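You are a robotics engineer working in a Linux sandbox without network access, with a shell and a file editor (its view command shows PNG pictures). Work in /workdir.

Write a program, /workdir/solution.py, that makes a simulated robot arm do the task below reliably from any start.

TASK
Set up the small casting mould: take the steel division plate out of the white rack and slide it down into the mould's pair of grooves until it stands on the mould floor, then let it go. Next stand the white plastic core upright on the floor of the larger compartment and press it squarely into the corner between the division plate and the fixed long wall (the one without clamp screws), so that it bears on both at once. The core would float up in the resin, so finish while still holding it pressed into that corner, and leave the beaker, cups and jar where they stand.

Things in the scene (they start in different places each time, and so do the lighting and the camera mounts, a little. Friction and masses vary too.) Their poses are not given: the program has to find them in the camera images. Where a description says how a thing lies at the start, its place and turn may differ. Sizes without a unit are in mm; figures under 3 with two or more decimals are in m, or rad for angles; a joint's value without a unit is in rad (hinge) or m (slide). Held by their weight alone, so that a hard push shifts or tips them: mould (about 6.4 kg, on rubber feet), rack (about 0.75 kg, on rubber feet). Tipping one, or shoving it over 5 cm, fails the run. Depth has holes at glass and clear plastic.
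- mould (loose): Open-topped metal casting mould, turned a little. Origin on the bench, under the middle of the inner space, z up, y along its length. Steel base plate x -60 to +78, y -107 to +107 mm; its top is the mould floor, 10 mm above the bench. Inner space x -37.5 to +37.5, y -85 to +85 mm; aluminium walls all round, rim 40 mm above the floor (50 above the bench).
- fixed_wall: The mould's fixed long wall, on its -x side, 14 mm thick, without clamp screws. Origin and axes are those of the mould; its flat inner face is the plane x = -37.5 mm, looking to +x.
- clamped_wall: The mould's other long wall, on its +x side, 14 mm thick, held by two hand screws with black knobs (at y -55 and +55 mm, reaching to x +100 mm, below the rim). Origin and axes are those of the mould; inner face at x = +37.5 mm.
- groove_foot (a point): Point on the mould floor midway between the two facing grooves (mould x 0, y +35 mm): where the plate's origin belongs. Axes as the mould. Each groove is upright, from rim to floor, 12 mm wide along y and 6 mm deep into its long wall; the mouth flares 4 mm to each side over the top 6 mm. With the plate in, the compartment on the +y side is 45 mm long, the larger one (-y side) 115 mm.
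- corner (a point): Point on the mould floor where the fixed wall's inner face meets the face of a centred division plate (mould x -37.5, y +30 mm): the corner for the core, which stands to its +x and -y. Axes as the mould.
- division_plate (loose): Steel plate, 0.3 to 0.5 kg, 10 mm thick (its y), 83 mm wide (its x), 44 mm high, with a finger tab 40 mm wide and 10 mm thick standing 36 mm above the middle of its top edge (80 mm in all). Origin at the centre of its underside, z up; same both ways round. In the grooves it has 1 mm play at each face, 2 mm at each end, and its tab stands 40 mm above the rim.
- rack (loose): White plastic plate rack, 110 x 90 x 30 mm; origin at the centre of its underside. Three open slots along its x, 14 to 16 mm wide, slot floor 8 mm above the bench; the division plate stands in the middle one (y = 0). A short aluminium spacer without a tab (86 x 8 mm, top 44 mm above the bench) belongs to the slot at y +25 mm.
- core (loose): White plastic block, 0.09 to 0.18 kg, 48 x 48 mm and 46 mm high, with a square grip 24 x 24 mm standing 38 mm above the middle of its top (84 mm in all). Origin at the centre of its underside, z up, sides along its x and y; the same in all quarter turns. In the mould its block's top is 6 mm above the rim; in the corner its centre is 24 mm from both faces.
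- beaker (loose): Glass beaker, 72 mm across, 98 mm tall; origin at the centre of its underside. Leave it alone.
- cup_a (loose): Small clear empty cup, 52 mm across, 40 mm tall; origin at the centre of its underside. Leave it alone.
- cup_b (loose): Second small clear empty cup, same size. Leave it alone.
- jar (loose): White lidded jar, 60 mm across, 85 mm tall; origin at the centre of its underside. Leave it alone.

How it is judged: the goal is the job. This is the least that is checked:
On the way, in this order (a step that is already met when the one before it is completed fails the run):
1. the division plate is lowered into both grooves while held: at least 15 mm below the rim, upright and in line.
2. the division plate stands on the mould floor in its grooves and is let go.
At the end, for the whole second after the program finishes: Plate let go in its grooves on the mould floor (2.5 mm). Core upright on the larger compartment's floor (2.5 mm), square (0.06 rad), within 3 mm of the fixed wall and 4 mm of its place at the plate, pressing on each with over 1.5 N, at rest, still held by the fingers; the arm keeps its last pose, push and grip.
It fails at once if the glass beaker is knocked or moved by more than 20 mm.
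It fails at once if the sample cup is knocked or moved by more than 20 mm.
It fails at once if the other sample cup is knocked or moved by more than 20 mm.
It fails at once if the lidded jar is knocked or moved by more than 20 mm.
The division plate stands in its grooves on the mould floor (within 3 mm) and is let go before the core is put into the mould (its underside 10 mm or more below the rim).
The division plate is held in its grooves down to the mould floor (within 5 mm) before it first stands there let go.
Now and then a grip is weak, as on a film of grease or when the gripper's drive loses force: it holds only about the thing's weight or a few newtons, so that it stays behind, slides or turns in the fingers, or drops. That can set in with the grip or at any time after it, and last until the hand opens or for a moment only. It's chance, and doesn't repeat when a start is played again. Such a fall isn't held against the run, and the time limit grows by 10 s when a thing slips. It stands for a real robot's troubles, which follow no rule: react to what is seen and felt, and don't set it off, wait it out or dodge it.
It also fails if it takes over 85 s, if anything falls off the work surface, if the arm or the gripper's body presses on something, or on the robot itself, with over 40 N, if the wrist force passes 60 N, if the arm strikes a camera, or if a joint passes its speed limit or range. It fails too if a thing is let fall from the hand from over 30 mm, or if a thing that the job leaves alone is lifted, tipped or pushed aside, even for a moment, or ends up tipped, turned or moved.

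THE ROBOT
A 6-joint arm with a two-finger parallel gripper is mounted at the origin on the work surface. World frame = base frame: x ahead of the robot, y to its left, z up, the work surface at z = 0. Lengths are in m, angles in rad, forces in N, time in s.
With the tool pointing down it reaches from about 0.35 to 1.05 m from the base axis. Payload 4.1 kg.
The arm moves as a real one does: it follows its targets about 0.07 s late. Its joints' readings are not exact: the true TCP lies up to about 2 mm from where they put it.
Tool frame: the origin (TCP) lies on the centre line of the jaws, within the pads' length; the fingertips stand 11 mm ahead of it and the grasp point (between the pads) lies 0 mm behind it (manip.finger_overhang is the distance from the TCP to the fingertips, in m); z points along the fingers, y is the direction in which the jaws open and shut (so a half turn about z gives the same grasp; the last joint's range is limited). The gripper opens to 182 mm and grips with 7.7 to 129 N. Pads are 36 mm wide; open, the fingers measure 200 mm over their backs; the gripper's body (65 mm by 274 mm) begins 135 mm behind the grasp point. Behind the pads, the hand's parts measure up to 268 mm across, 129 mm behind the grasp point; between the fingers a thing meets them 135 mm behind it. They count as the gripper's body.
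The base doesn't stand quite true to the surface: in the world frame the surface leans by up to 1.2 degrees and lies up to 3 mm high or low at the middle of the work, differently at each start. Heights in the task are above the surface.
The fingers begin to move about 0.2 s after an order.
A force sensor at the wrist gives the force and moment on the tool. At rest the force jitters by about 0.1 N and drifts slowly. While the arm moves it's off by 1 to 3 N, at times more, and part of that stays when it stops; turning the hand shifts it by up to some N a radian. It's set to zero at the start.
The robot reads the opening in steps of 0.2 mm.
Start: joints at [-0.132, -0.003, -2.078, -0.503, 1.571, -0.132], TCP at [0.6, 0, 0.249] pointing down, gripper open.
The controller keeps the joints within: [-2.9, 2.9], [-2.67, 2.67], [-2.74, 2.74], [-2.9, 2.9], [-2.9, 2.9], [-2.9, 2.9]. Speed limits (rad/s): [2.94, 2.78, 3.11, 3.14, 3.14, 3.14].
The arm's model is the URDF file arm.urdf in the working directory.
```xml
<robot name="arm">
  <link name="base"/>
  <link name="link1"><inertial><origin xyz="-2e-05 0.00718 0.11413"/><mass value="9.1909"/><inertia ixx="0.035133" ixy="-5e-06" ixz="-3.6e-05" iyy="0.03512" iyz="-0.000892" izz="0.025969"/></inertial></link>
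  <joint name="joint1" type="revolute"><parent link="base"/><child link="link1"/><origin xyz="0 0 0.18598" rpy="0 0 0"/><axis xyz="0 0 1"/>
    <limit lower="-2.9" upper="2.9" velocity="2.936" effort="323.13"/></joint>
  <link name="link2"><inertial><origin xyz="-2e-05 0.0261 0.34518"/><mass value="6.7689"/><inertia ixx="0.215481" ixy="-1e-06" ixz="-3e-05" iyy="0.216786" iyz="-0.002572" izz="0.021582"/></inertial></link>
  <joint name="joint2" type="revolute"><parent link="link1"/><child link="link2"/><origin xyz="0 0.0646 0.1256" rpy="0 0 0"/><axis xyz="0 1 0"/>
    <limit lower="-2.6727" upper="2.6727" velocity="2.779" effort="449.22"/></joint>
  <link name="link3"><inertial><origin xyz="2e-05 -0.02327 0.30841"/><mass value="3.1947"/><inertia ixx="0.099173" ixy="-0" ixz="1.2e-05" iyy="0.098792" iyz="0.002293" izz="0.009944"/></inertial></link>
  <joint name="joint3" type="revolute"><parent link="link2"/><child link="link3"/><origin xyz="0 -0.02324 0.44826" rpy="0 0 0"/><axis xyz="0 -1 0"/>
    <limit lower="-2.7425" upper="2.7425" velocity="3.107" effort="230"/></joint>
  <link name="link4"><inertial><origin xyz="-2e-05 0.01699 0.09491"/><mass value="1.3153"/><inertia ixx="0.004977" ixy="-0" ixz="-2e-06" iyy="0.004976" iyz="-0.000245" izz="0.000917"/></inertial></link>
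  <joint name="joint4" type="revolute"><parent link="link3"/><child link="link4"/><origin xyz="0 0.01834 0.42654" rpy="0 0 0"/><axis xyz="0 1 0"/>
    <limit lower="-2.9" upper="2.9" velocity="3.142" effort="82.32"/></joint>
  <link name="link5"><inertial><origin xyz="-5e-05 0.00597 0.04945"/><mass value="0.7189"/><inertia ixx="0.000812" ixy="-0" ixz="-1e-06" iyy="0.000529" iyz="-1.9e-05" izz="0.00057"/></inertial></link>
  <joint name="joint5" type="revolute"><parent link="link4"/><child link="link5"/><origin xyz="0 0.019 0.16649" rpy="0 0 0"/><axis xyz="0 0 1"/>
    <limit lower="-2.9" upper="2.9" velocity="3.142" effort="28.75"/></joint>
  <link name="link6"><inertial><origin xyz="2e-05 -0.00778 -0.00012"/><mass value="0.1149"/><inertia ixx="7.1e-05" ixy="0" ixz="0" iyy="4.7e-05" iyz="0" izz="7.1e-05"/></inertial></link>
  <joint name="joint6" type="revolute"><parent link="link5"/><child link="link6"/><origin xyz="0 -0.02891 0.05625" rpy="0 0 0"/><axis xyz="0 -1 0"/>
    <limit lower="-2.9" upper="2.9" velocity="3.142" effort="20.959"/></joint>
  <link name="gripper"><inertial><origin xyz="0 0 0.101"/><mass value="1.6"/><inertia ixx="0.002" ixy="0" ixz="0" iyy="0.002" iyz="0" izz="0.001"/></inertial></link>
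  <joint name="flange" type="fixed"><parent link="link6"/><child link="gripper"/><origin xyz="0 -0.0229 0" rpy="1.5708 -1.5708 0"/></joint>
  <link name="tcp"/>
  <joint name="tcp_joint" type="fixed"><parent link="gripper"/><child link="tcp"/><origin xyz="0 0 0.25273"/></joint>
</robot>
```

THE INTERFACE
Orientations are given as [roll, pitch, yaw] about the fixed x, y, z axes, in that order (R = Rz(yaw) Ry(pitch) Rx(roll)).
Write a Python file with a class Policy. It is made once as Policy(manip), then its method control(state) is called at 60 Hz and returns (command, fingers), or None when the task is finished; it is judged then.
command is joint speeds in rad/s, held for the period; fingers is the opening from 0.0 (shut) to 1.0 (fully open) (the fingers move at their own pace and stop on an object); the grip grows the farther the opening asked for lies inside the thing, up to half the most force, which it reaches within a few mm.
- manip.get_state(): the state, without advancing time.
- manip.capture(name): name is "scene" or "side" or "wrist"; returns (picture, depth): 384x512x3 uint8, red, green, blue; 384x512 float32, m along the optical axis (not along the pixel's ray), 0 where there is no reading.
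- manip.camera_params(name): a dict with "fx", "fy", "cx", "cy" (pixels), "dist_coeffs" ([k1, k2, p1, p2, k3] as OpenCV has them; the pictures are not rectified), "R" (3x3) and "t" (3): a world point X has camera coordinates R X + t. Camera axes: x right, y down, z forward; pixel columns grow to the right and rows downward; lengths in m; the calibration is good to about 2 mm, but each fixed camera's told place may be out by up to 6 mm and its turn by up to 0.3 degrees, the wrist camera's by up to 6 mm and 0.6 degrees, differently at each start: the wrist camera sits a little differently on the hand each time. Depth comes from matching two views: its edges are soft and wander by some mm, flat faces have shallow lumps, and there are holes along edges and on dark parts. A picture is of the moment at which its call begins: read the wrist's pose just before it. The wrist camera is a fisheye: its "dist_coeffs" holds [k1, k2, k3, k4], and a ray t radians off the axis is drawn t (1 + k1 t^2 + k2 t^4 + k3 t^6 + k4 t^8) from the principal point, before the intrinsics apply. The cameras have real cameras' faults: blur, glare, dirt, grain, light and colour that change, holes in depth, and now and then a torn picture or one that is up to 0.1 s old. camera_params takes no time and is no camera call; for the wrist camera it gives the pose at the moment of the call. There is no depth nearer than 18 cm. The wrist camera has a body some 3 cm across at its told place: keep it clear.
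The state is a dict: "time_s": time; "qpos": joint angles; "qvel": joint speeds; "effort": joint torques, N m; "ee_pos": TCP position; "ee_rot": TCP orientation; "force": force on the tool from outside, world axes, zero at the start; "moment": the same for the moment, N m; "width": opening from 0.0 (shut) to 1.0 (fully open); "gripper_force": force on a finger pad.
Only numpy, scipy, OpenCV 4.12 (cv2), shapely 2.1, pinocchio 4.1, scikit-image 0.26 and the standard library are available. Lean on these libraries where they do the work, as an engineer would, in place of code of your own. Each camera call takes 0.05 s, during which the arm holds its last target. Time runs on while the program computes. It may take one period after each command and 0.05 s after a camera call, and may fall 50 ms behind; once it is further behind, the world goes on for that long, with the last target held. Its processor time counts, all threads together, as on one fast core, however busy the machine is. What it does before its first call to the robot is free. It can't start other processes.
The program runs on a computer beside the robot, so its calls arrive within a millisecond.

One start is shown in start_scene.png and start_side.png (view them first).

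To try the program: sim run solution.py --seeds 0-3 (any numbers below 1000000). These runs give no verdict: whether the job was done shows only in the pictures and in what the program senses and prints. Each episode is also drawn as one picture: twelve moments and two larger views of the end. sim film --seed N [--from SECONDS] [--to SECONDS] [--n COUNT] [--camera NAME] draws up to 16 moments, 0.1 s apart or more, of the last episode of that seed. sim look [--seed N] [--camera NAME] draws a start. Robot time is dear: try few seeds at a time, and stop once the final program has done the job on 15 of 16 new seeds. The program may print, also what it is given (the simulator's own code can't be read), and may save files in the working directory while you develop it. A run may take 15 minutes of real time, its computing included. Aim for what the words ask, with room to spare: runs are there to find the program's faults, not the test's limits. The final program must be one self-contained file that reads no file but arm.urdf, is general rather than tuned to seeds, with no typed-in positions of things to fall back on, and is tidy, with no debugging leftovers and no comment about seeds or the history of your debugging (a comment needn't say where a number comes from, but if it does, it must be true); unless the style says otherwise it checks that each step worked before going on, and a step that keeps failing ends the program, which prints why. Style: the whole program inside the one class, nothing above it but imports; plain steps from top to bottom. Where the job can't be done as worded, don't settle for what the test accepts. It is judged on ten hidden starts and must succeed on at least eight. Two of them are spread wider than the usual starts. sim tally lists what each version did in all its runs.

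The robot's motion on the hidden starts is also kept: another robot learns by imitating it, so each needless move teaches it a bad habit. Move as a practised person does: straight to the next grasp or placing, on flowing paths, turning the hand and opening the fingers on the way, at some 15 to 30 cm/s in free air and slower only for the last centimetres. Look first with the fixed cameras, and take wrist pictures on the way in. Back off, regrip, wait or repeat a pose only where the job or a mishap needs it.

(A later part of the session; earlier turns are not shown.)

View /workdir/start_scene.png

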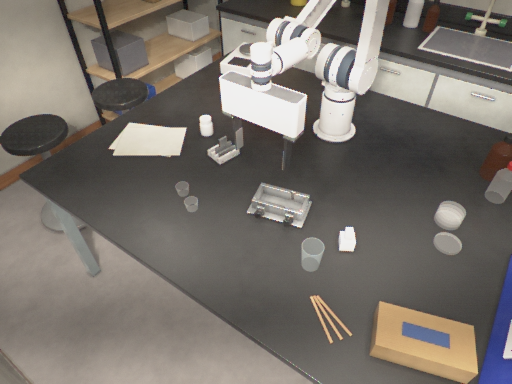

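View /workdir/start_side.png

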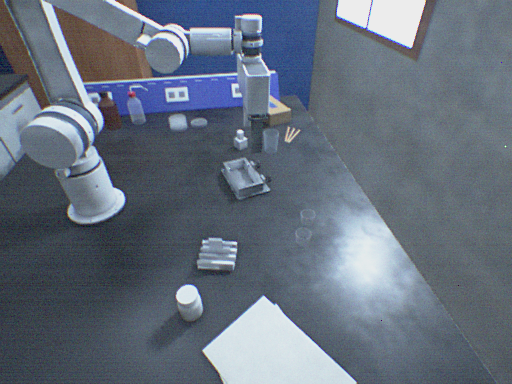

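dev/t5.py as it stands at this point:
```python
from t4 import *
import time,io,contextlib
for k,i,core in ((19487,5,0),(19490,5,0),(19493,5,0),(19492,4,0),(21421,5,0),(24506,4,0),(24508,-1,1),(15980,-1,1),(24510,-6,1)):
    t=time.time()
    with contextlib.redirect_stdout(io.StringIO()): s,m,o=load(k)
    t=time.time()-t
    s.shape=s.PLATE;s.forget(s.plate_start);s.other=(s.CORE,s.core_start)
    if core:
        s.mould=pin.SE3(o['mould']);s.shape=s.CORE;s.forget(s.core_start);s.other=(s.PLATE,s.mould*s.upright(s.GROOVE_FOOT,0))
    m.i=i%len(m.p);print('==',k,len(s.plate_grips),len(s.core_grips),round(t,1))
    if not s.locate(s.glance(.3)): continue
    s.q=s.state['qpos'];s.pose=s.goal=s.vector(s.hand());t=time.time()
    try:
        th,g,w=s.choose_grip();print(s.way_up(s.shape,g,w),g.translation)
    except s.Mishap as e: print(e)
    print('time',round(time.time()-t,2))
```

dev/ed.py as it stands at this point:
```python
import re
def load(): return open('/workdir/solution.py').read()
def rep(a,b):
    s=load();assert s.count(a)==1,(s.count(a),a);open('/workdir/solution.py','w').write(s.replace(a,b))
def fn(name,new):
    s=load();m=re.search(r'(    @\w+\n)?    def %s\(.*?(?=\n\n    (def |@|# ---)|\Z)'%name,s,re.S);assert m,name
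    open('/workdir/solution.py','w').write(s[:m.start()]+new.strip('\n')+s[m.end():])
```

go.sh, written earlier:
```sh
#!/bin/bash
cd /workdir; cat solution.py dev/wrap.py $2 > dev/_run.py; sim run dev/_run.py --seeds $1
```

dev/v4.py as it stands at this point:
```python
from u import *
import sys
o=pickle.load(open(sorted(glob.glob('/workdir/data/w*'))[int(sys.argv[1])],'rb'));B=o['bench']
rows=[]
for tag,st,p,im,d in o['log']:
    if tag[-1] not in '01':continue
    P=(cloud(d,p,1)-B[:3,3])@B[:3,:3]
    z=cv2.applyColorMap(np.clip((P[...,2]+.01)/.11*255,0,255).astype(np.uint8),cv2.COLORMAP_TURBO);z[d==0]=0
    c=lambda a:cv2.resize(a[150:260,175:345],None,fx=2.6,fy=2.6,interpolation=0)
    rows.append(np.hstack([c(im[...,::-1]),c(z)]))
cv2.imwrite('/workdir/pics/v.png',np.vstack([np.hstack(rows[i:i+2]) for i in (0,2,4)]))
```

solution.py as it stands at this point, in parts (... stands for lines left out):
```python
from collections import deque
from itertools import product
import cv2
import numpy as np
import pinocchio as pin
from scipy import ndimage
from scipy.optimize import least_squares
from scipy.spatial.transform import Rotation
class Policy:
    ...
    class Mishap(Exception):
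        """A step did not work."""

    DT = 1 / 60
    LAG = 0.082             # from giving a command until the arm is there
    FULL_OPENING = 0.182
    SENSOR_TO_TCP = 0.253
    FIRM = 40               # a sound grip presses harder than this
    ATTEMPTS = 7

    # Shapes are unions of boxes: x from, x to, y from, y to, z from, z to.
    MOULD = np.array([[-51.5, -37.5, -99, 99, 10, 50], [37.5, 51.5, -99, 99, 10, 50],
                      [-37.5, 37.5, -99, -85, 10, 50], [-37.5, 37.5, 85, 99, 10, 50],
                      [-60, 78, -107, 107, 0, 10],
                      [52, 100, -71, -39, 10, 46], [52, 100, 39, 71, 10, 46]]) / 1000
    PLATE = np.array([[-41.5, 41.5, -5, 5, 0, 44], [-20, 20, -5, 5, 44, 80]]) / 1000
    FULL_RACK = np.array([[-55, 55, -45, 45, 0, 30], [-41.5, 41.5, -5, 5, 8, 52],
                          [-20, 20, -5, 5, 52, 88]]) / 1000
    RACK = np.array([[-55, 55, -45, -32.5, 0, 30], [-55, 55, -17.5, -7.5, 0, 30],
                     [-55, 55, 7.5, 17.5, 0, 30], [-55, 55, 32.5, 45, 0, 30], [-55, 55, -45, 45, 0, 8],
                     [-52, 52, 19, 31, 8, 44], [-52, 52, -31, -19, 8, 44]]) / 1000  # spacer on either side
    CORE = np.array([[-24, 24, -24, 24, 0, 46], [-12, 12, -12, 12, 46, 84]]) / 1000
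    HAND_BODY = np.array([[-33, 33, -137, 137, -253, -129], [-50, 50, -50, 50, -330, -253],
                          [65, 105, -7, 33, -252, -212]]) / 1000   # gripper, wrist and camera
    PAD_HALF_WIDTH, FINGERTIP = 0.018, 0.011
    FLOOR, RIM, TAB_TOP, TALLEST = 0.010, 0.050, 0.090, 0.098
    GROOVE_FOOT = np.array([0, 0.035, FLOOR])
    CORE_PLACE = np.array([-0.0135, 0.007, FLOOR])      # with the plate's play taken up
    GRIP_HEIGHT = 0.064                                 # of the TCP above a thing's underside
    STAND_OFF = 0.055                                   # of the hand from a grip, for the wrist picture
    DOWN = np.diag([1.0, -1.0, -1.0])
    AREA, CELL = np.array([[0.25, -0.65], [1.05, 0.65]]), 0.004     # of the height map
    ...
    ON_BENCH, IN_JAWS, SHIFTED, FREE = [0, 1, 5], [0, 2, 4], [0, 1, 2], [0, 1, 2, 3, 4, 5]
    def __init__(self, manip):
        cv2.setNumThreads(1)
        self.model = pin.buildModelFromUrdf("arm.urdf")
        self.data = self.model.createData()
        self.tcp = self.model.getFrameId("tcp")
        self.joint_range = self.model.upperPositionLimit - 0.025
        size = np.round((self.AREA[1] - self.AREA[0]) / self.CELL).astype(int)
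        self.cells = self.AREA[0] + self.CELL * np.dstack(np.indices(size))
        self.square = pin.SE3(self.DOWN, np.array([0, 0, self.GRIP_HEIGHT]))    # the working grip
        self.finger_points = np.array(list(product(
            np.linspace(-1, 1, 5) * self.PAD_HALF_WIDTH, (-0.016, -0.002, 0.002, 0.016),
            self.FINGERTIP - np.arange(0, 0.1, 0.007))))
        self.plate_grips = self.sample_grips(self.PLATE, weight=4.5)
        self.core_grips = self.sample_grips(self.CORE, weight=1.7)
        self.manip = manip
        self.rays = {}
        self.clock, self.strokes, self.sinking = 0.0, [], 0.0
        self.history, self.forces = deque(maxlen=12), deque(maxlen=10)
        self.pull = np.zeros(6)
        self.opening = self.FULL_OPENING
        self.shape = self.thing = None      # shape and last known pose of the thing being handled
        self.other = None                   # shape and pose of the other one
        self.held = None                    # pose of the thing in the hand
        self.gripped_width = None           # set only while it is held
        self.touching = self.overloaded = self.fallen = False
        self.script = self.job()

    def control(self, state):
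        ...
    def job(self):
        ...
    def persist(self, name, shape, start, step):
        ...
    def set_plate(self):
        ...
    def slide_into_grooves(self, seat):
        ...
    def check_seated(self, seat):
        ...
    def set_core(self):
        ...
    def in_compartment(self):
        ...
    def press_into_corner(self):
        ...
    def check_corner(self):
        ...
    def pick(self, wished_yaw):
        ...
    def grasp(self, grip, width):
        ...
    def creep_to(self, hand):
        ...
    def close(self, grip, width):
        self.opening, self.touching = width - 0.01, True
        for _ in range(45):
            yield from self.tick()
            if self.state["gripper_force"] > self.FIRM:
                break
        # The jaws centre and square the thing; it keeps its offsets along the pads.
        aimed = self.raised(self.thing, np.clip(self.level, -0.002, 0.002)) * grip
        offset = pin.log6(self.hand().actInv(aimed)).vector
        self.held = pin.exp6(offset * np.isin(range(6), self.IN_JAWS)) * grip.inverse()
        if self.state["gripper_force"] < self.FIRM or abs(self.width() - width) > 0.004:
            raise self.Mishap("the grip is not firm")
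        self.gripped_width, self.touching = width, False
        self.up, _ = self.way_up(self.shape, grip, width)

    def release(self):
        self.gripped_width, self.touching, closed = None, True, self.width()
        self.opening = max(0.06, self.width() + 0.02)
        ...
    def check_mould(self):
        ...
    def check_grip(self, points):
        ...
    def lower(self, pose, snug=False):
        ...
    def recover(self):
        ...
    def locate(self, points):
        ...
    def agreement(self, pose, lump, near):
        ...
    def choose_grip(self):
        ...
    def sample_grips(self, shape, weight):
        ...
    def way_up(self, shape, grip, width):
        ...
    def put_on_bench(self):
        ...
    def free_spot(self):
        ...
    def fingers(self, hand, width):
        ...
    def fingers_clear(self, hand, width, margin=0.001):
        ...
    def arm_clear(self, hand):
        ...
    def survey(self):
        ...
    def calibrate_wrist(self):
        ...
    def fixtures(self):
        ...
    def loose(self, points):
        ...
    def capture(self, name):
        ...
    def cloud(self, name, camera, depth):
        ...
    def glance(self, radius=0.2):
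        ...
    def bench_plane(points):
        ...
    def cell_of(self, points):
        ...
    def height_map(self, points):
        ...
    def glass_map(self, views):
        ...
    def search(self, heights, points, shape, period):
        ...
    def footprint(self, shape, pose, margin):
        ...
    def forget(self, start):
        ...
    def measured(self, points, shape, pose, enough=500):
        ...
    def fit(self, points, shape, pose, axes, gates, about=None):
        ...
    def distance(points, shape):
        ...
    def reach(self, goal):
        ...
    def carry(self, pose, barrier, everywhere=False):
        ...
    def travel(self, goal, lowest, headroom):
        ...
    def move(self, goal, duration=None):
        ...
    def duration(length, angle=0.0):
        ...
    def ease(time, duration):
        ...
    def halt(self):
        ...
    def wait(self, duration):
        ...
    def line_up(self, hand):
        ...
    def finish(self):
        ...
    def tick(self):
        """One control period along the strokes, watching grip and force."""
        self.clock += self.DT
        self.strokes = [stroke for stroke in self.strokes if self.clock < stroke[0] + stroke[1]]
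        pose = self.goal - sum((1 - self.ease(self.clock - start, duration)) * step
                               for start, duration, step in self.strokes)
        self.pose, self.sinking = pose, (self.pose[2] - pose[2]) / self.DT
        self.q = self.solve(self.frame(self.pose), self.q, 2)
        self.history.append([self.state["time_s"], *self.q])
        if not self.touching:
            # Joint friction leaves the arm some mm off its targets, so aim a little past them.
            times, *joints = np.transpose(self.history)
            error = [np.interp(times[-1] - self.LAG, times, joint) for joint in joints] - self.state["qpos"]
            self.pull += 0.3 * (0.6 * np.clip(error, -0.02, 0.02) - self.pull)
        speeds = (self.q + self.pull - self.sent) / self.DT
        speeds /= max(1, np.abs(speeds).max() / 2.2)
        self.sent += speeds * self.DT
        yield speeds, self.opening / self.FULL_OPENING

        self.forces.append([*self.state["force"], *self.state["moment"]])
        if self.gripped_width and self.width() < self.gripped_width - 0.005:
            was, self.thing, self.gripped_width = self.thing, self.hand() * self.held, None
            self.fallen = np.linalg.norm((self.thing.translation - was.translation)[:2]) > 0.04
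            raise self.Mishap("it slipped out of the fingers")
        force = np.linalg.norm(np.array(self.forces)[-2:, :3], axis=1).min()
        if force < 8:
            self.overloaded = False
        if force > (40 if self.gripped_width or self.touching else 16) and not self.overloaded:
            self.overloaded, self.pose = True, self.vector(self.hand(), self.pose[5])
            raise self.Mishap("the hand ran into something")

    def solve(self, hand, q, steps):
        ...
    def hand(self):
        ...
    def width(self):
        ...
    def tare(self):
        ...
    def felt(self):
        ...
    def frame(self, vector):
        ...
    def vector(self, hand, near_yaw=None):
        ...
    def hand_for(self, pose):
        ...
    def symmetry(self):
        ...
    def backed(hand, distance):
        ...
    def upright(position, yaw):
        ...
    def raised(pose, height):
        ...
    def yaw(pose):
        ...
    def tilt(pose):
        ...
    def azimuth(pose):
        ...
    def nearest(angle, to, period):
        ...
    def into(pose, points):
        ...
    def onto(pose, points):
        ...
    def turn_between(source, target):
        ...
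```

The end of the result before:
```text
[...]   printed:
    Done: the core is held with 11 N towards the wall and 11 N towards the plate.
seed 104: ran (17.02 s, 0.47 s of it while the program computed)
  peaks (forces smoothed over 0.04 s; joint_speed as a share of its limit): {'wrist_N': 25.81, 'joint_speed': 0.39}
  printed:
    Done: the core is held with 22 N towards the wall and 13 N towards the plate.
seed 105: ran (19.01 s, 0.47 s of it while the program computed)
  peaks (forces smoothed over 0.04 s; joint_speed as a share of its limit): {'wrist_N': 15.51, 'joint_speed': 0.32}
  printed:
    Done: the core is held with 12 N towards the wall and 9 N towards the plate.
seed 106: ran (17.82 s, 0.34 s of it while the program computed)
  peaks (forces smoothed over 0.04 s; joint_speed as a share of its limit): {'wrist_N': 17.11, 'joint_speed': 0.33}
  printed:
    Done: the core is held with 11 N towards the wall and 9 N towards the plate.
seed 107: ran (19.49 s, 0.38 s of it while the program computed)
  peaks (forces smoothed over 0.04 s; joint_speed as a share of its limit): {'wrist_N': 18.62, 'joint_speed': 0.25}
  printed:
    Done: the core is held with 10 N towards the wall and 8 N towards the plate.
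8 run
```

```bash
cd /workdir; sim run solution.py --seeds 108-115 | grep -v drawn; python3 - <<'E'
import cv2,glob,os,numpy as np
T=[]
for s in range(100,116):
    i=cv2.imread(sorted(glob.glob('/workdir/pics/film_*_%d.png'%s),key=os.path.getmtime)[-1])
    t=cv2.resize(i[675+130:675+310,600+190:600+410],(440,360),interpolation=2);cv2.putText(t,str(s),(5,20),0,.7,(0,255,255),2);T.append(t)
cv2.imwrite('/workdir/pics/v.png',np.vstack([np.hstack(T[k:k+4]) for k in range(0,16,4)]))
E
```

View /workdir/pics/v.png

```text
seed 108: ran (20.12 s, 0.34 s of it while the program computed)
  peaks (forces smoothed over 0.04 s; joint_speed as a share of its limit): {'wrist_N': 20.85, 'joint_speed': 0.44}
  printed:
    3.8 s, plate: it slipped out of the fingers.
    Done: the core is held with 17 N towards the wall and 12 N towards the plate.
seed 109: ran (16.76 s, 0.38 s of it while the program computed)
  peaks (forces smoothed over 0.04 s; joint_speed as a share of its limit): {'wrist_N': 23.55, 'joint_speed': 0.5}
  printed:
    Done: the core is held with 21 N towards the wall and 11 N towards the plate.
seed 110: ran (17.26 s, 0.38 s of it while the program computed)
  peaks (forces smoothed over 0.04 s; joint_speed as a share of its limit): {'wrist_N': 17.57, 'joint_speed': 0.47}
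  printed:
    Done: the core is held with 12 N towards the wall and 9 N towards the plate.
seed 111: ran (17.16 s, 0.42 s of it while the program computed)
  peaks (forces smoothed over 0.04 s; joint_speed as a share of its limit): {'wrist_N': 18.55, 'joint_speed': 0.59}
  printed:
    Done: the core is held with 10 N towards the wall and 10 N towards the plate.
seed 112: ran (18.42 s, 0.39 s of it while the program computed)
  peaks (forces smoothed over 0.04 s; joint_speed as a share of its limit): {'wrist_N': 25.73, 'joint_speed': 0.39}
  printed:
    Done: the core is held with 19 N towards the wall and 15 N towards the plate.
seed 113: ran (16.23 s, 0.52 s of it while the program computed)
  peaks (forces smoothed over 0.04 s; joint_speed as a share of its limit): {'wrist_N': 14.84, 'joint_speed': 0.42}
  printed:
    Done: the core is held with 13 N towards the wall and 9 N towards the plate.
seed 114: ran (17.47 s, 0.4 s of it while the program computed)
  peaks (forces smoothed over 0.04 s; joint_speed as a share of its limit): {'wrist_N': 16.23, 'joint_speed': 0.3}
  printed:
    Done: the core is held with 13 N towards the wall and 9 N towards the plate.
seed 115: ran (17.8 s, 0.43 s of it while the program computed)
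  peaks (forces smoothed over 0.04 s; joint_speed as a share of its limit): {'wrist_N': 15.49, 'joint_speed': 0.57}
  printed:
    Done: the core is held with 12 N towards the wall and 9 N towards the plate.
8 run
```

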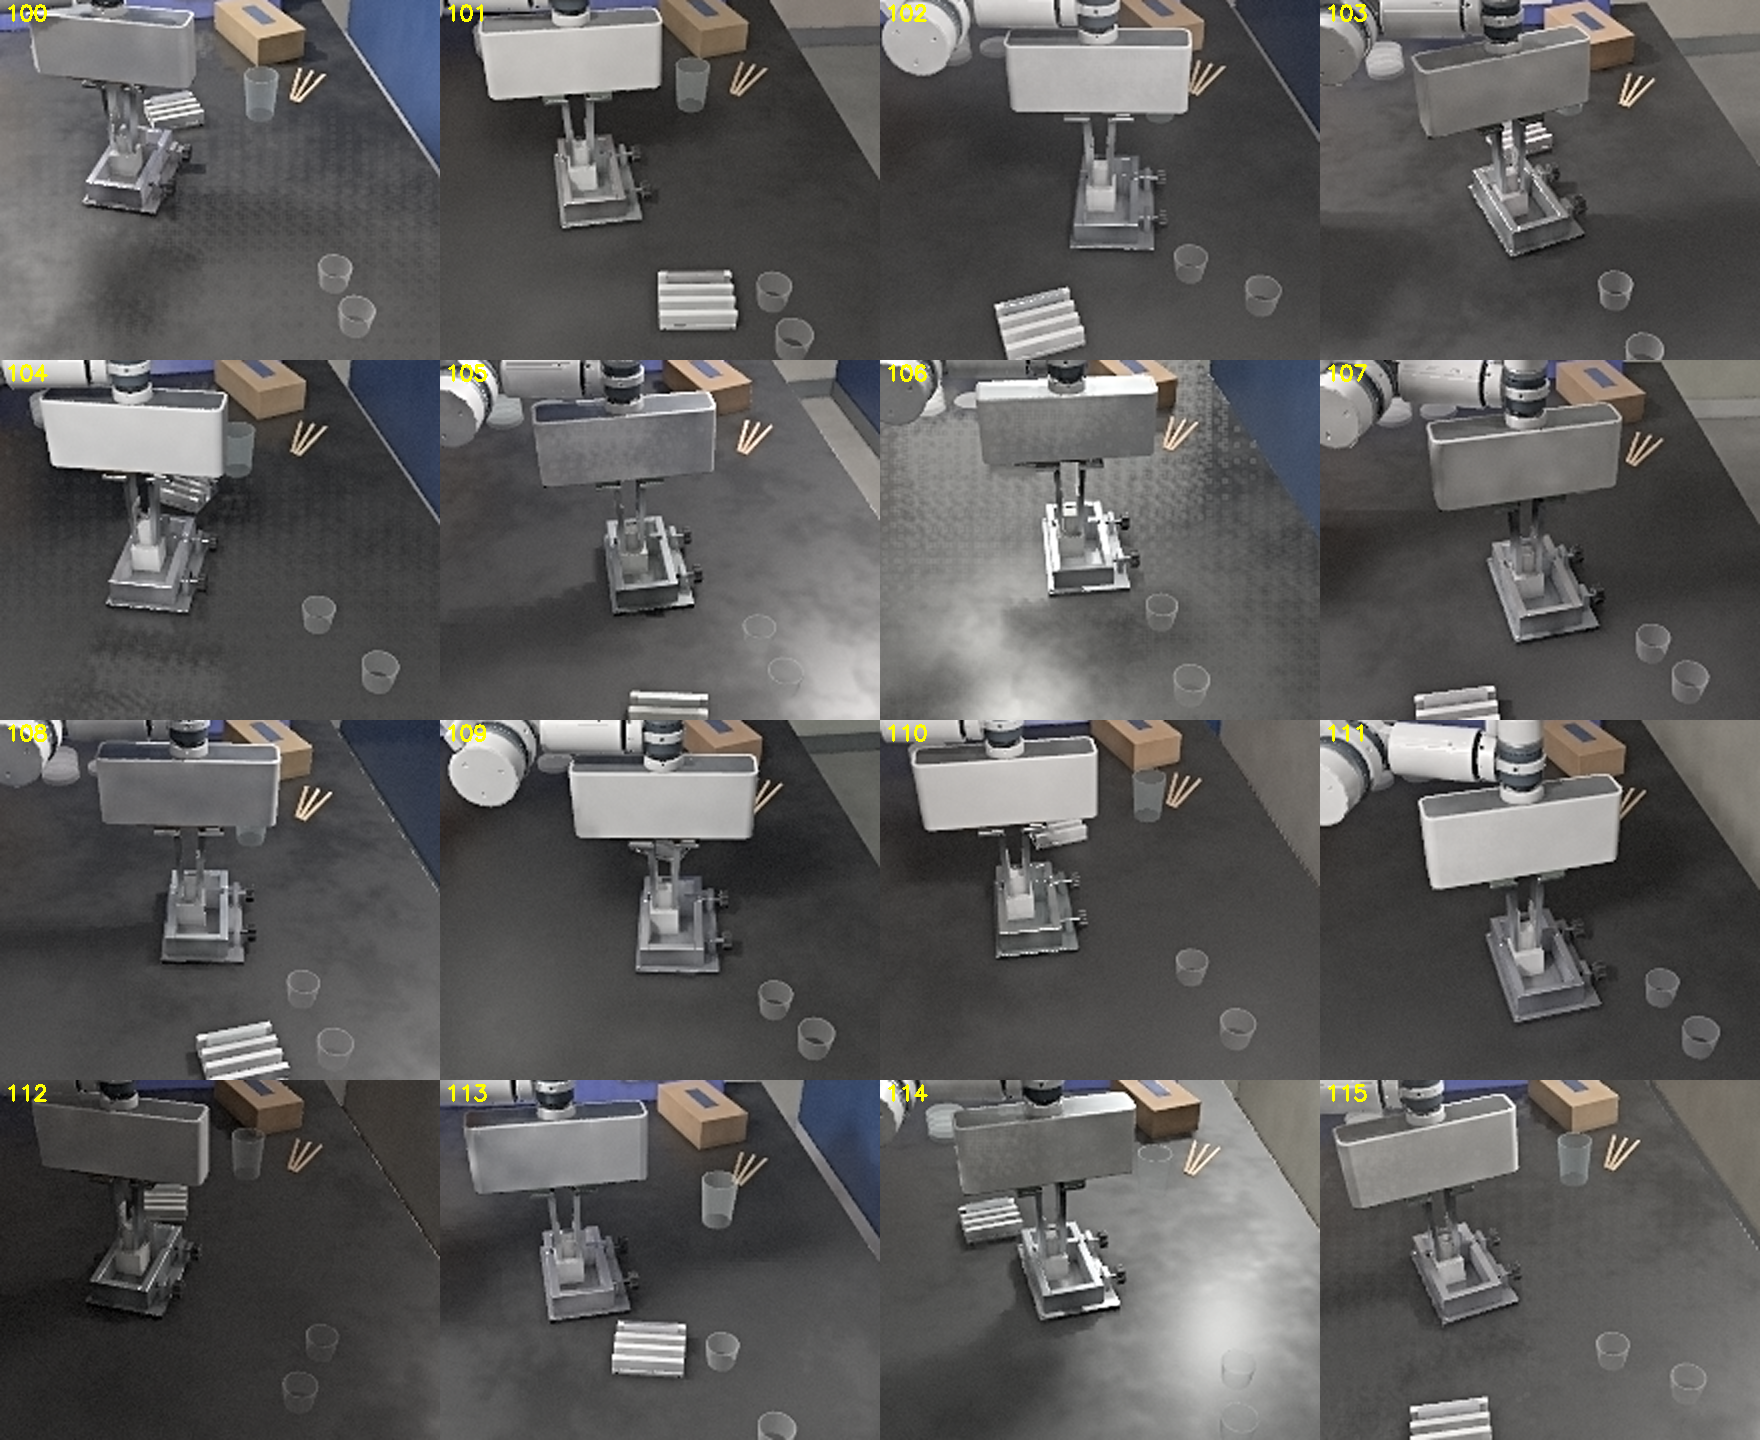

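```bash
cd /workdir/dev; OMP_NUM_THREADS=1 python3 t5.py | grep -v time; cd ..; grep -n "print(" solution.py; sim tally | tail -8
```

```text
== 19487 1443 4064 3.6
(array([0, 1, 0]), np.float64(0.0)) [ 0.     0.008 -0.008]
== 19490 1443 4064 4.1
(array([0, 1, 0]), np.float64(0.5235987755982987)) [-0.024  0.017  0.022]
== 19493 1443 4064 3.5
(array([0, 1, 0]), np.float64(0.5235987755982987)) [-0.024  0.017  0.022]
== 19492 1443 4064 3.5
(array([0, 0, 1]), np.float64(1.0471975511965979)) [0.    0.011 0.029]
== 21421 1443 4064 3.7
(array([0, 0, 1]), np.float64(1.0471975511965979)) [0.    0.011 0.029]
== 24506 1443 4064 3.3
(array([0, 0, 1]), np.float64(1.0471975511965979)) [0.    0.017 0.025]
== 24508 1443 4064 3.5
(array([0, 0, 1]), np.float64(1.0471975511965979)) [0.    0.01  0.035]
== 15980 1443 4064 3.6
(array([0, 0, 1]), np.float64(1.0471975511965979)) [0.    0.026 0.038]
== 24510 1443 4064 3.5
(array([0, 0, 1]), np.float64(1.0471975511965979)) [0.    0.01  0.035]
99:            print(f"Done: the core is held with {wall:.0f} N towards the wall and {plate:.0f} N towards the plate.")
101:            print(f"Stopped: {why}.")
114:                print(f"{self.state['time_s']:.1f} s, {name}: {why}.")
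141:        print(f"The plate is stopped {1000 * height:.0f} mm above the floor.")
154:                self.obstacles[self.footprint(self.PLATE, self.thing, 0.004)] = self.RIM + 0.004
155:                self.obstacles[self.footprint(self.PLATE[1:], self.thing, 0.004)] = self.TAB_TOP
573:                self.bystanders[self.footprint(self.CORE, self.core_start, 0.025)] = 0
574:                self.bystanders[self.footprint(self.RACK, self.rack, 0.005)] = 0
706:        heights[self.footprint(shape, pose, 0.008)] = 0
709:    def footprint(self, shape, pose, margin):
717:        under = self.footprint(self.shape, start, 0.016)
version 9, dev/_run.py: 4 runs, on seeds 4-7; peak wrist force 31 N, highest fall 3 mm, largest shift of a thing to be left alone 5 mm
version 10, dev/_run.py: 2 runs, on seeds 7-8; peak wrist force 32 N, highest fall 68 mm, largest shift of a thing to be left alone 4 mm
version 11, dev/_run.py: 8 runs, on seeds 10-17; peak wrist force 27 N, highest fall 0 mm, largest shift of a thing to be left alone 4 mm
version 12, dev/_run.py: 4 runs, on seeds 20-23; peak wrist force 19 N, highest fall 0 mm, largest shift of a thing to be left alone 5 mm
version 13, dev/_run.py: 2 runs, on seeds 24-25; peak wrist force 39 N, highest fall 87 mm, largest shift of a thing to be left alone 4 mm
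version 14, dev/_run.py: 6 runs, on seeds 25-30; peak wrist force 63 N, highest fall 75 mm, largest shift of a thing to be left alone 4 mm
version 15, dev/_run.py: 4 runs, on seeds 31-34; peak wrist force 26 N, highest fall 75 mm, largest shift of a thing to be left alone 2 mm
version 16, solution.py as it stands: 16 runs, on seeds 100-115; peak wrist force 26 N, highest fall 0 mm, largest shift of a thing to be left alone 4 mm
```

```bash
cd /workdir; sim tally
```

```text
versions 1-4: 15 runs
version 5, dev/id.py: 2 runs, on seeds 1-2; peak wrist force 4 N, highest fall 0 mm, largest shift of a thing to be left alone 0 mm
version 6, dev/_run.py: 4 runs, on seeds 0-3; peak wrist force 76 N, highest fall 0 mm, largest shift of a thing to be left alone 2 mm
version 7, dev/_run.py: 4 runs, on seeds 0-3; peak wrist force 35 N, highest fall 0 mm, largest shift of a thing to be left alone 3 mm
version 8, dev/_run.py: 2 runs, on seeds 4-5; peak wrist force 74 N, highest fall 3 mm, largest shift of a thing to be left alone 8 mm
version 9, dev/_run.py: 4 runs, on seeds 4-7; peak wrist force 31 N, highest fall 3 mm, largest shift of a thing to be left alone 5 mm
version 10, dev/_run.py: 2 runs, on seeds 7-8; peak wrist force 32 N, highest fall 68 mm, largest shift of a thing to be left alone 4 mm
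version 11, dev/_run.py: 8 runs, on seeds 10-17; peak wrist force 27 N, highest fall 0 mm, largest shift of a thing to be left alone 4 mm
version 12, dev/_run.py: 4 runs, on seeds 20-23; peak wrist force 19 N, highest fall 0 mm, largest shift of a thing to be left alone 5 mm
version 13, dev/_run.py: 2 runs, on seeds 24-25; peak wrist force 39 N, highest fall 87 mm, largest shift of a thing to be left alone 4 mm
version 14, dev/_run.py: 6 runs, on seeds 25-30; peak wrist force 63 N, highest fall 75 mm, largest shift of a thing to be left alone 4 mm
version 15, dev/_run.py: 4 runs, on seeds 31-34; peak wrist force 26 N, highest fall 75 mm, largest shift of a thing to be left alone 2 mm
version 16, solution.py as it stands: 16 runs, on seeds 100-115; peak wrist force 26 N, highest fall 0 mm, largest shift of a thing to be left alone 4 mm
```

```bash
cd /workdir/dev; cat > t7.py <<'E'
import numpy as np,pickle,sys
np.set_printoptions(suppress=True,precision=1,linewidth=200)
for k in sys.argv[1:]:
    L=np.array(pickle.load(open('/workdir/data/r%s.pkl'%k,'rb'))['log']);g=np.flatnonzero(L[:,16]>40)[0]
    y=L[g,4];R=np.array([[np.cos(y),-np.sin(y)],[np.sin(y),np.cos(y)]])
    d=(L[g:g+90,6:8]-L[g,1:3])@R*1e3;h=(L[g:g+90,8]-L[g,8])*1e3;M=np.linalg.norm(L[g:g+90,12:14]-L[g-8,12:14],axis=1)/.3
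    print(k,'rel yaw',round(np.degrees(y-np.arctan2(L[g,2],L[g,1]))))
    B=[(-9,1),(1,6),(6,12),(12,22),(22,36),(36,45)]
    print('   y',[float(d[(h>a)&(h<=b),1][np.abs(d[(h>a)&(h<=b),1]).argmax()].round(1)) for a,b in B],' x',[float(d[(h>a)&(h<=b),0][np.abs(d[(h>a)&(h<=b),0]).argmax()].round(1)) for a,b in B],' F',[float(M[(h>a)&(h<=b)].max().round(1)) for a,b in B])
E
python3 t7.py 2734 2737 2738 2740 4697 4700 4760 5203 27507 27509 27510 27512 19487 19490 19492 19493 21418 21421
```

```text
2734 rel yaw 59
   y [0.4, 1.3, 4.4, 4.8, 4.6, 2.9]  x [-0.8, -1.2, -2.5, -2.7, -2.5, -1.8]  F [0.7, 3.7, 3.2, 2.1, 0.4, 1.2]
2737 rel yaw -70
   y [-0.4, 1.1, -3.0, -4.9, -5.0, -4.4]  x [-0.3, 0.5, -1.6, -2.5, -2.6, -2.1]  F [1.7, 1.1, 4.4, 3.5, 2.6, 0.4]
2738 rel yaw 0
   y [-0.5, -0.7, -0.5, 0.4, 0.3, -0.1]  x [-1.2, 0.8, -5.3, -6.1, -5.6, -4.1]  F [2.3, 1.5, 0.7, 0.7, 0.3, 0.3]
2740 rel yaw 6
   y [-1.9, -1.1, 0.8, 0.9, 0.5, 0.1]  x [-1.5, -3.1, -5.9, -6.0, -4.8, -3.2]  F [6.0, 3.5, 3.4, 1.7, 0.2, 0.4]
4697 rel yaw -6
   y [-1.4, -1.4, -1.3, -1.4, -1.9, -2.3]  x [1.2, -2.7, -4.8, -5.7, -5.5, -3.9]  F [2.4, 2.9, 3.1, 2.8, 1.4, 1.3]
4700 rel yaw -45
   y [0.4, 1.1, -2.1, -2.3, -1.7, 0.5]  x [-1.2, -1.7, -5.9, -6.3, -5.7, -4.0]  F [1.0, 1.3, 3.8, 2.5, 0.4, 0.4]
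4760 rel yaw 56
   y [-0.3, -1.1, 3.8, 4.8, 4.5, 3.3]  x [-1.1, -0.7, -2.6, -3.1, -3.0, -1.5]  F [1.1, 1.2, 4.8, 2.4, 0.6, 0.4]
5203 rel yaw -27
   y [-0.4, -0.6, -1.6, -1.8, -1.5, -0.9]  x [-0.7, -1.6, -5.0, -5.7, -5.1, -3.6]  F [1.0, 1.4, 0.5, 0.5, 0.2, 0.4]
27507 rel yaw 15
   y [1.6, 2.3, 3.2, 4.0, 4.2, 4.1]  x [1.2, 1.3, -2.8, -4.4, -4.4, -3.6]  F [4.9, 3.3, 3.5, 2.7, 1.1, 0.5]
27509 rel yaw -12
   y [-1.9, -2.0, -2.1, -2.3, -2.3, -2.3]  x [1.0, -1.7, -4.1, -5.5, -5.3, -3.4]  F [2.1, 2.8, 3.3, 3.1, 1.0, 0.3]
27510 rel yaw 36
   y [-0.3, 1.4, 2.9, 3.3, 3.0, 1.8]  x [-0.3, -2.0, -3.8, -4.3, -4.0, -3.0]  F [0.6, 1.9, 4.0, 1.8, 0.2, 0.3]
27512 rel yaw -32
   y [0.1, -0.7, -1.9, -2.2, -2.2, -1.5]  x [0.3, -1.5, -4.4, -5.3, -5.2, -3.9]  F [0.4, 0.9, 0.5, 2.5, 0.8, 0.2]
19487 rel yaw 70
   y [-0.8, 2.1, 4.8, 5.4, 5.3, 4.8]  x [-1.6, -0.9, -1.6, -1.7, -1.5, -0.3]  F [0.9, 1.7, 4.8, 2.5, 0.4, 0.8]
19490 rel yaw -49
   y [-0.6, -2.0, -3.5, -4.0, -3.8, -2.7]  x [0.4, -1.5, -3.2, -3.8, -3.4, -2.1]  F [1.7, 5.2, 3.2, 3.0, 0.6, 0.2]
19492 rel yaw 13
   y [1.6, 2.5, 3.5, 4.2, 4.2, 3.9]  x [1.1, -1.4, -3.6, -5.0, -4.9, -3.2]  F [6.1, 3.9, 3.7, 2.7, 1.2, 0.3]
19493 rel yaw 37
   y [-0.5, 0.8, 2.4, 3.5, 3.4, 2.6]  x [-0.2, -1.5, -3.0, -4.0, -3.9, -2.9]  F [1.5, 4.2, 3.3, 2.9, 0.5, 0.2]
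21418 rel yaw 42
   y [-1.5, -1.5, 3.0, 4.1, 3.9, 3.0]  x [-1.1, -1.8, -3.2, -4.1, -4.0, -3.0]  F [3.9, 4.2, 3.0, 2.2, 0.6, 0.5]
21421 rel yaw -69
   y [0.2, -1.7, -3.5, -4.7, -4.8, -4.1]  x [-0.3, -1.0, -1.9, -2.4, -2.3, -1.7]  F [1.1, 1.0, 4.9, 2.4, 0.8, 0.3]
```

```bash
cd /workdir/dev; cp ../solution.py v16.py; cat > e14.py <<'E'
from ed import *
rep('''    ATTEMPTS = 7
''','''    STICTION = np.array([0, 0.007, 0.011, 0.005, 0, 0])     # lead that a joint needs to turn back
    ATTEMPTS = 7
''')
rep('self.pull = np.zeros(6)','self.pull, self.lead = np.zeros(6), np.zeros(6)')
rep('''        self.up, _ = self.way_up(self.shape, grip, width)
''','''        self.up, _ = self.way_up(self.shape, grip, width)
        # Free all joints together for the lift, or the one that sticks longest swings the hand aside.
        lift = self.solve(self.raised(self.frame(self.pose), 0.02), self.q, 2) - self.q
        self.lead = self.STICTION * np.clip(lift / 0.005, -1, 1)
''')
rep('''self.pull += 0.3 * (0.6 * np.clip(error, -0.02, 0.02) - self.pull)
''','''self.pull += 0.3 * (0.6 * np.clip(error, -0.02, 0.02) + self.lead - self.pull)
        self.lead *= 0.975
''')
E
python3 e14.py; cat > short.py <<'E'

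_Spied=Policy
class Policy(_Spied):
    def carry(s,*a):
        for i,c in enumerate(_Spied.carry(s,*a)):
            yield c
            if i>55: break
        s._save();s.script=iter(())
        yield np.zeros(6),0.
E
K=$(./go.sh 10-13 dev/short.py | awk '/log/{print $2}'); python3 t7.py $K; sim tally | tail -1
```

```text
20646 rel yaw 60
   y [-0.1, -1.4, -1.3, -0.9, -0.6, -0.6]  x [-0.3, 0.2, 0.2, 0.1, -0.1, -0.1]  F [2.4, 0.4, 0.1, 0.1, 0.2, 0.2]
20644 rel yaw -71
   y [0.4, 1.5, 1.1, 0.7, 0.5, -0.2]  x [-0.3, 0.5, 0.4, 0.2, 0.2, 0.1]  F [2.3, 1.8, 0.1, 0.2, 0.1, 0.2]
20647 rel yaw 0
   y [-1.3, -1.5, -1.5, -1.5, -1.3, -1.3]  x [-0.4, 1.7, 1.6, 0.8, -0.4, -0.4]  F [5.0, 1.8, 1.2, 0.4, 0.4, 0.4]
20649 rel yaw 4
   y [-0.2, -0.2, 0.1, 0.3, 0.3, 0.2]  x [0.3, 1.5, 1.0, -0.4, -0.6, -0.4]  F [2.5, 0.6, 0.2, 0.2, 0.3, 0.2]
The program as it stands hasn't run.
```

```bash
cd /workdir; sim run solution.py --seeds 200-207 | grep -v -e drawn -e printed:; sim run solution.py --seeds 208-215 | grep -v -e drawn -e printed:; sim tally | tail -2; python3 - <<'E'
import cv2,glob,os,numpy as np
T=[]
for s in range(200,216):
    i=cv2.imread(sorted(glob.glob('/workdir/pics/film_*_%d.png'%s),key=os.path.getmtime)[-1])
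    t=cv2.resize(i[675+130:675+310,600+190:600+410],(440,360),interpolation=2);cv2.putText(t,str(s),(5,20),0,.7,(0,255,255),2);T.append(t)
cv2.imwrite('/workdir/pics/v.png',np.vstack([np.hstack(T[k:k+4]) for k in range(0,16,4)]))
E
```

View /workdir/pics/v.png

```text
seed 200: ran (20.47 s, 0.42 s of it while the program computed)
  peaks (forces smoothed over 0.04 s; joint_speed as a share of its limit): {'wrist_N': 26.06, 'joint_speed': 0.35}
    Done: the core is held with 12 N towards the wall and 13 N towards the plate.
seed 201: ran (16.93 s, 0.43 s of it while the program computed)
  peaks (forces smoothed over 0.04 s; joint_speed as a share of its limit): {'wrist_N': 20.04, 'joint_speed': 0.32}
    Done: the core is held with 9 N towards the wall and 10 N towards the plate.
seed 202: ran (17.52 s, 0.43 s of it while the program computed)
  peaks (forces smoothed over 0.04 s; joint_speed as a share of its limit): {'wrist_N': 15.84, 'joint_speed': 0.59}
    Done: the core is held with 12 N towards the wall and 9 N towards the plate.
seed 203: ran (20.77 s, 0.39 s of it while the program computed)
  peaks (forces smoothed over 0.04 s; joint_speed as a share of its limit): {'wrist_N': 26.01, 'joint_speed': 0.33}
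    Done: the core is held with 12 N towards the wall and 13 N towards the plate.
seed 204: ran (19.76 s, 0.41 s of it while the program computed)
  peaks (forces smoothed over 0.04 s; joint_speed as a share of its limit): {'wrist_N': 27.91, 'joint_speed': 0.3}
    Done: the core is held with 11 N towards the wall and 13 N towards the plate.
seed 205: ran (17.85 s, 0.4 s of it while the program computed)
  peaks (forces smoothed over 0.04 s; joint_speed as a share of its limit): {'wrist_N': 27.4, 'joint_speed': 0.31}
    Done: the core is held with 22 N towards the wall and 13 N towards the plate.
seed 206: ran (18.03 s, 0.42 s of it while the program computed)
  peaks (forces smoothed over 0.04 s; joint_speed as a share of its limit): {'wrist_N': 25.63, 'joint_speed': 0.36}
    Done: the core is held with 20 N towards the wall and 12 N towards the plate.
seed 207: ran (17.89 s, 0.39 s of it while the program computed)
  peaks (forces smoothed over 0.04 s; joint_speed as a share of its limit): {'wrist_N': 18.84, 'joint_speed': 0.29}
    Done: the core is held with 16 N towards the wall and 10 N towards the plate.
8 run
seed 208: ran (19.56 s, 0.42 s of it while the program computed)
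  peaks (forces smoothed over 0.04 s; joint_speed as a share of its limit): {'wrist_N': 28.66, 'joint_speed': 0.39}
    Done: the core is held with 17 N towards the wall and 12 N towards the plate.
seed 209: ran (18.87 s, 0.39 s of it while the program computed)
  peaks (forces smoothed over 0.04 s; joint_speed as a share of its limit): {'wrist_N': 25.28, 'joint_speed': 0.37}
    Done: the core is held with 11 N towards the wall and 11 N towards the plate.
seed 210: ran (18.12 s, 0.39 s of it while the program computed)
  peaks (forces smoothed over 0.04 s; joint_speed as a share of its limit): {'wrist_N': 18.34, 'joint_speed': 0.39}
    Done: the core is held with 13 N towards the wall and 8 N towards the plate.
seed 211: ran (16.69 s, 0.44 s of it while the program computed)
  peaks (forces smoothed over 0.04 s; joint_speed as a share of its limit): {'wrist_N': 18.76, 'joint_speed': 0.47}
    Done: the core is held with 14 N towards the wall and 10 N towards the plate.
seed 212: ran (18.97 s, 0.4 s of it while the program computed)
  peaks (forces smoothed over 0.04 s; joint_speed as a share of its limit): {'wrist_N': 14.98, 'joint_speed': 0.31}
    Done: the core is held with 9 N towards the wall and 10 N towards the plate.
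seed 213: ran (21.65 s, 0.47 s of it while the program computed)
  peaks (forces smoothed over 0.04 s; joint_speed as a share of its limit): {'wrist_N': 21.99, 'joint_speed': 0.46}
    14.3 s, core: the grip is weak.
    Done: the core is held with 18 N towards the wall and 11 N towards the plate.
seed 214: ran (17.59 s, 0.41 s of it while the program computed)
  peaks (forces smoothed over 0.04 s; joint_speed as a share of its limit): {'wrist_N': 15.35, 'joint_speed': 0.29}
    Done: the core is held with 9 N towards the wall and 10 N towards the plate.
seed 215: ran (17.57 s, 0.44 s of it while the program computed)
  peaks (forces smoothed over 0.04 s; joint_speed as a share of its limit): {'wrist_N': 17.84, 'joint_speed': 0.42}
    Done: the core is held with 11 N towards the wall and 9 N towards the plate.
8 run
version 17, dev/_run.py: 4 runs, on seeds 10-13; peak wrist force 7 N, highest fall 0 mm, largest shift of a thing to be left alone 0 mm
version 18, solution.py as it stands: 16 runs, on seeds 200-215; peak wrist force 29 N, highest fall 0 mm, largest shift of a thing to be left alone 1 mm
```

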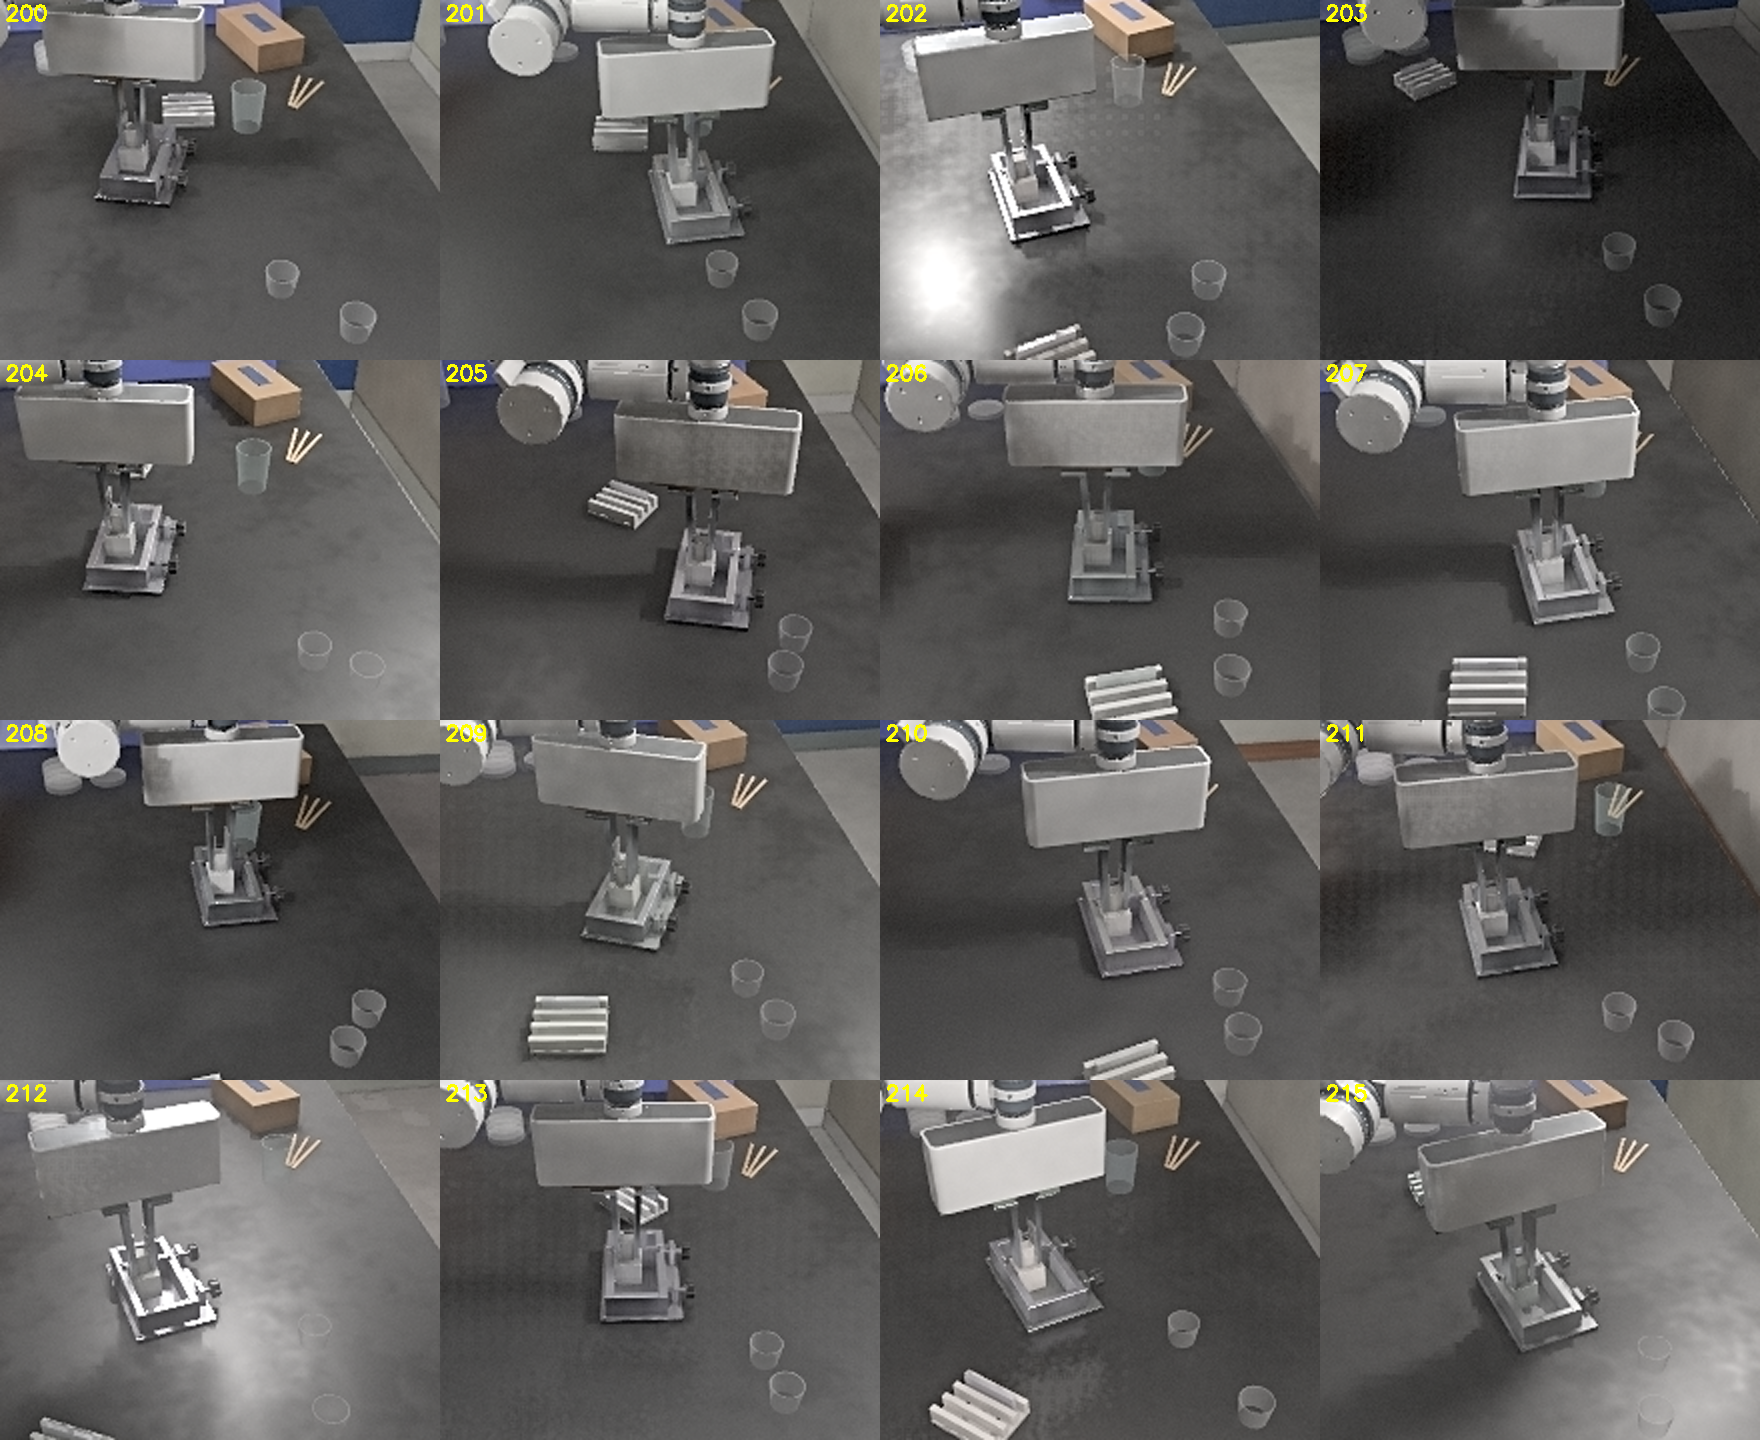

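```bash
cd /workdir && python -m py_compile solution.py && wc -l solution.py && grep -n "^[a-zA-Z]" solution.py && grep -n "open(\|seed\|imwrite\|np.save\|urdf" solution.py; sim tally
```

```text
951 solution.py
1:from collections import deque
2:from itertools import product
4:import cv2
5:import numpy as np
6:import pinocchio as pin
7:from scipy import ndimage
8:from scipy.optimize import least_squares
9:from scipy.spatial.transform import Rotation
12:class Policy:
58:        self.model = pin.buildModelFromUrdf("arm.urdf")
versions 1-6: 21 runs
version 7, dev/_run.py: 4 runs, on seeds 0-3; peak wrist force 35 N, highest fall 0 mm, largest shift of a thing to be left alone 3 mm
version 8, dev/_run.py: 2 runs, on seeds 4-5; peak wrist force 74 N, highest fall 3 mm, largest shift of a thing to be left alone 8 mm
version 9, dev/_run.py: 4 runs, on seeds 4-7; peak wrist force 31 N, highest fall 3 mm, largest shift of a thing to be left alone 5 mm
version 10, dev/_run.py: 2 runs, on seeds 7-8; peak wrist force 32 N, highest fall 68 mm, largest shift of a thing to be left alone 4 mm
version 11, dev/_run.py: 8 runs, on seeds 10-17; peak wrist force 27 N, highest fall 0 mm, largest shift of a thing to be left alone 4 mm
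version 12, dev/_run.py: 4 runs, on seeds 20-23; peak wrist force 19 N, highest fall 0 mm, largest shift of a thing to be left alone 5 mm
version 13, dev/_run.py: 2 runs, on seeds 24-25; peak wrist force 39 N, highest fall 87 mm, largest shift of a thing to be left alone 4 mm
version 14, dev/_run.py: 6 runs, on seeds 25-30; peak wrist force 63 N, highest fall 75 mm, largest shift of a thing to be left alone 4 mm
version 15, dev/_run.py: 4 runs, on seeds 31-34; peak wrist force 26 N, highest fall 75 mm, largest shift of a thing to be left alone 2 mm
version 16, solution.py: 16 runs, on seeds 100-115; peak wrist force 26 N, highest fall 0 mm, largest shift of a thing to be left alone 4 mm
version 17, dev/_run.py: 4 runs, on seeds 10-13; peak wrist force 7 N, highest fall 0 mm, largest shift of a thing to be left alone 0 mm
version 18, solution.py as it stands: 16 runs, on seeds 200-215; peak wrist force 29 N, highest fall 0 mm, largest shift of a thing to be left alone 1 mm
```

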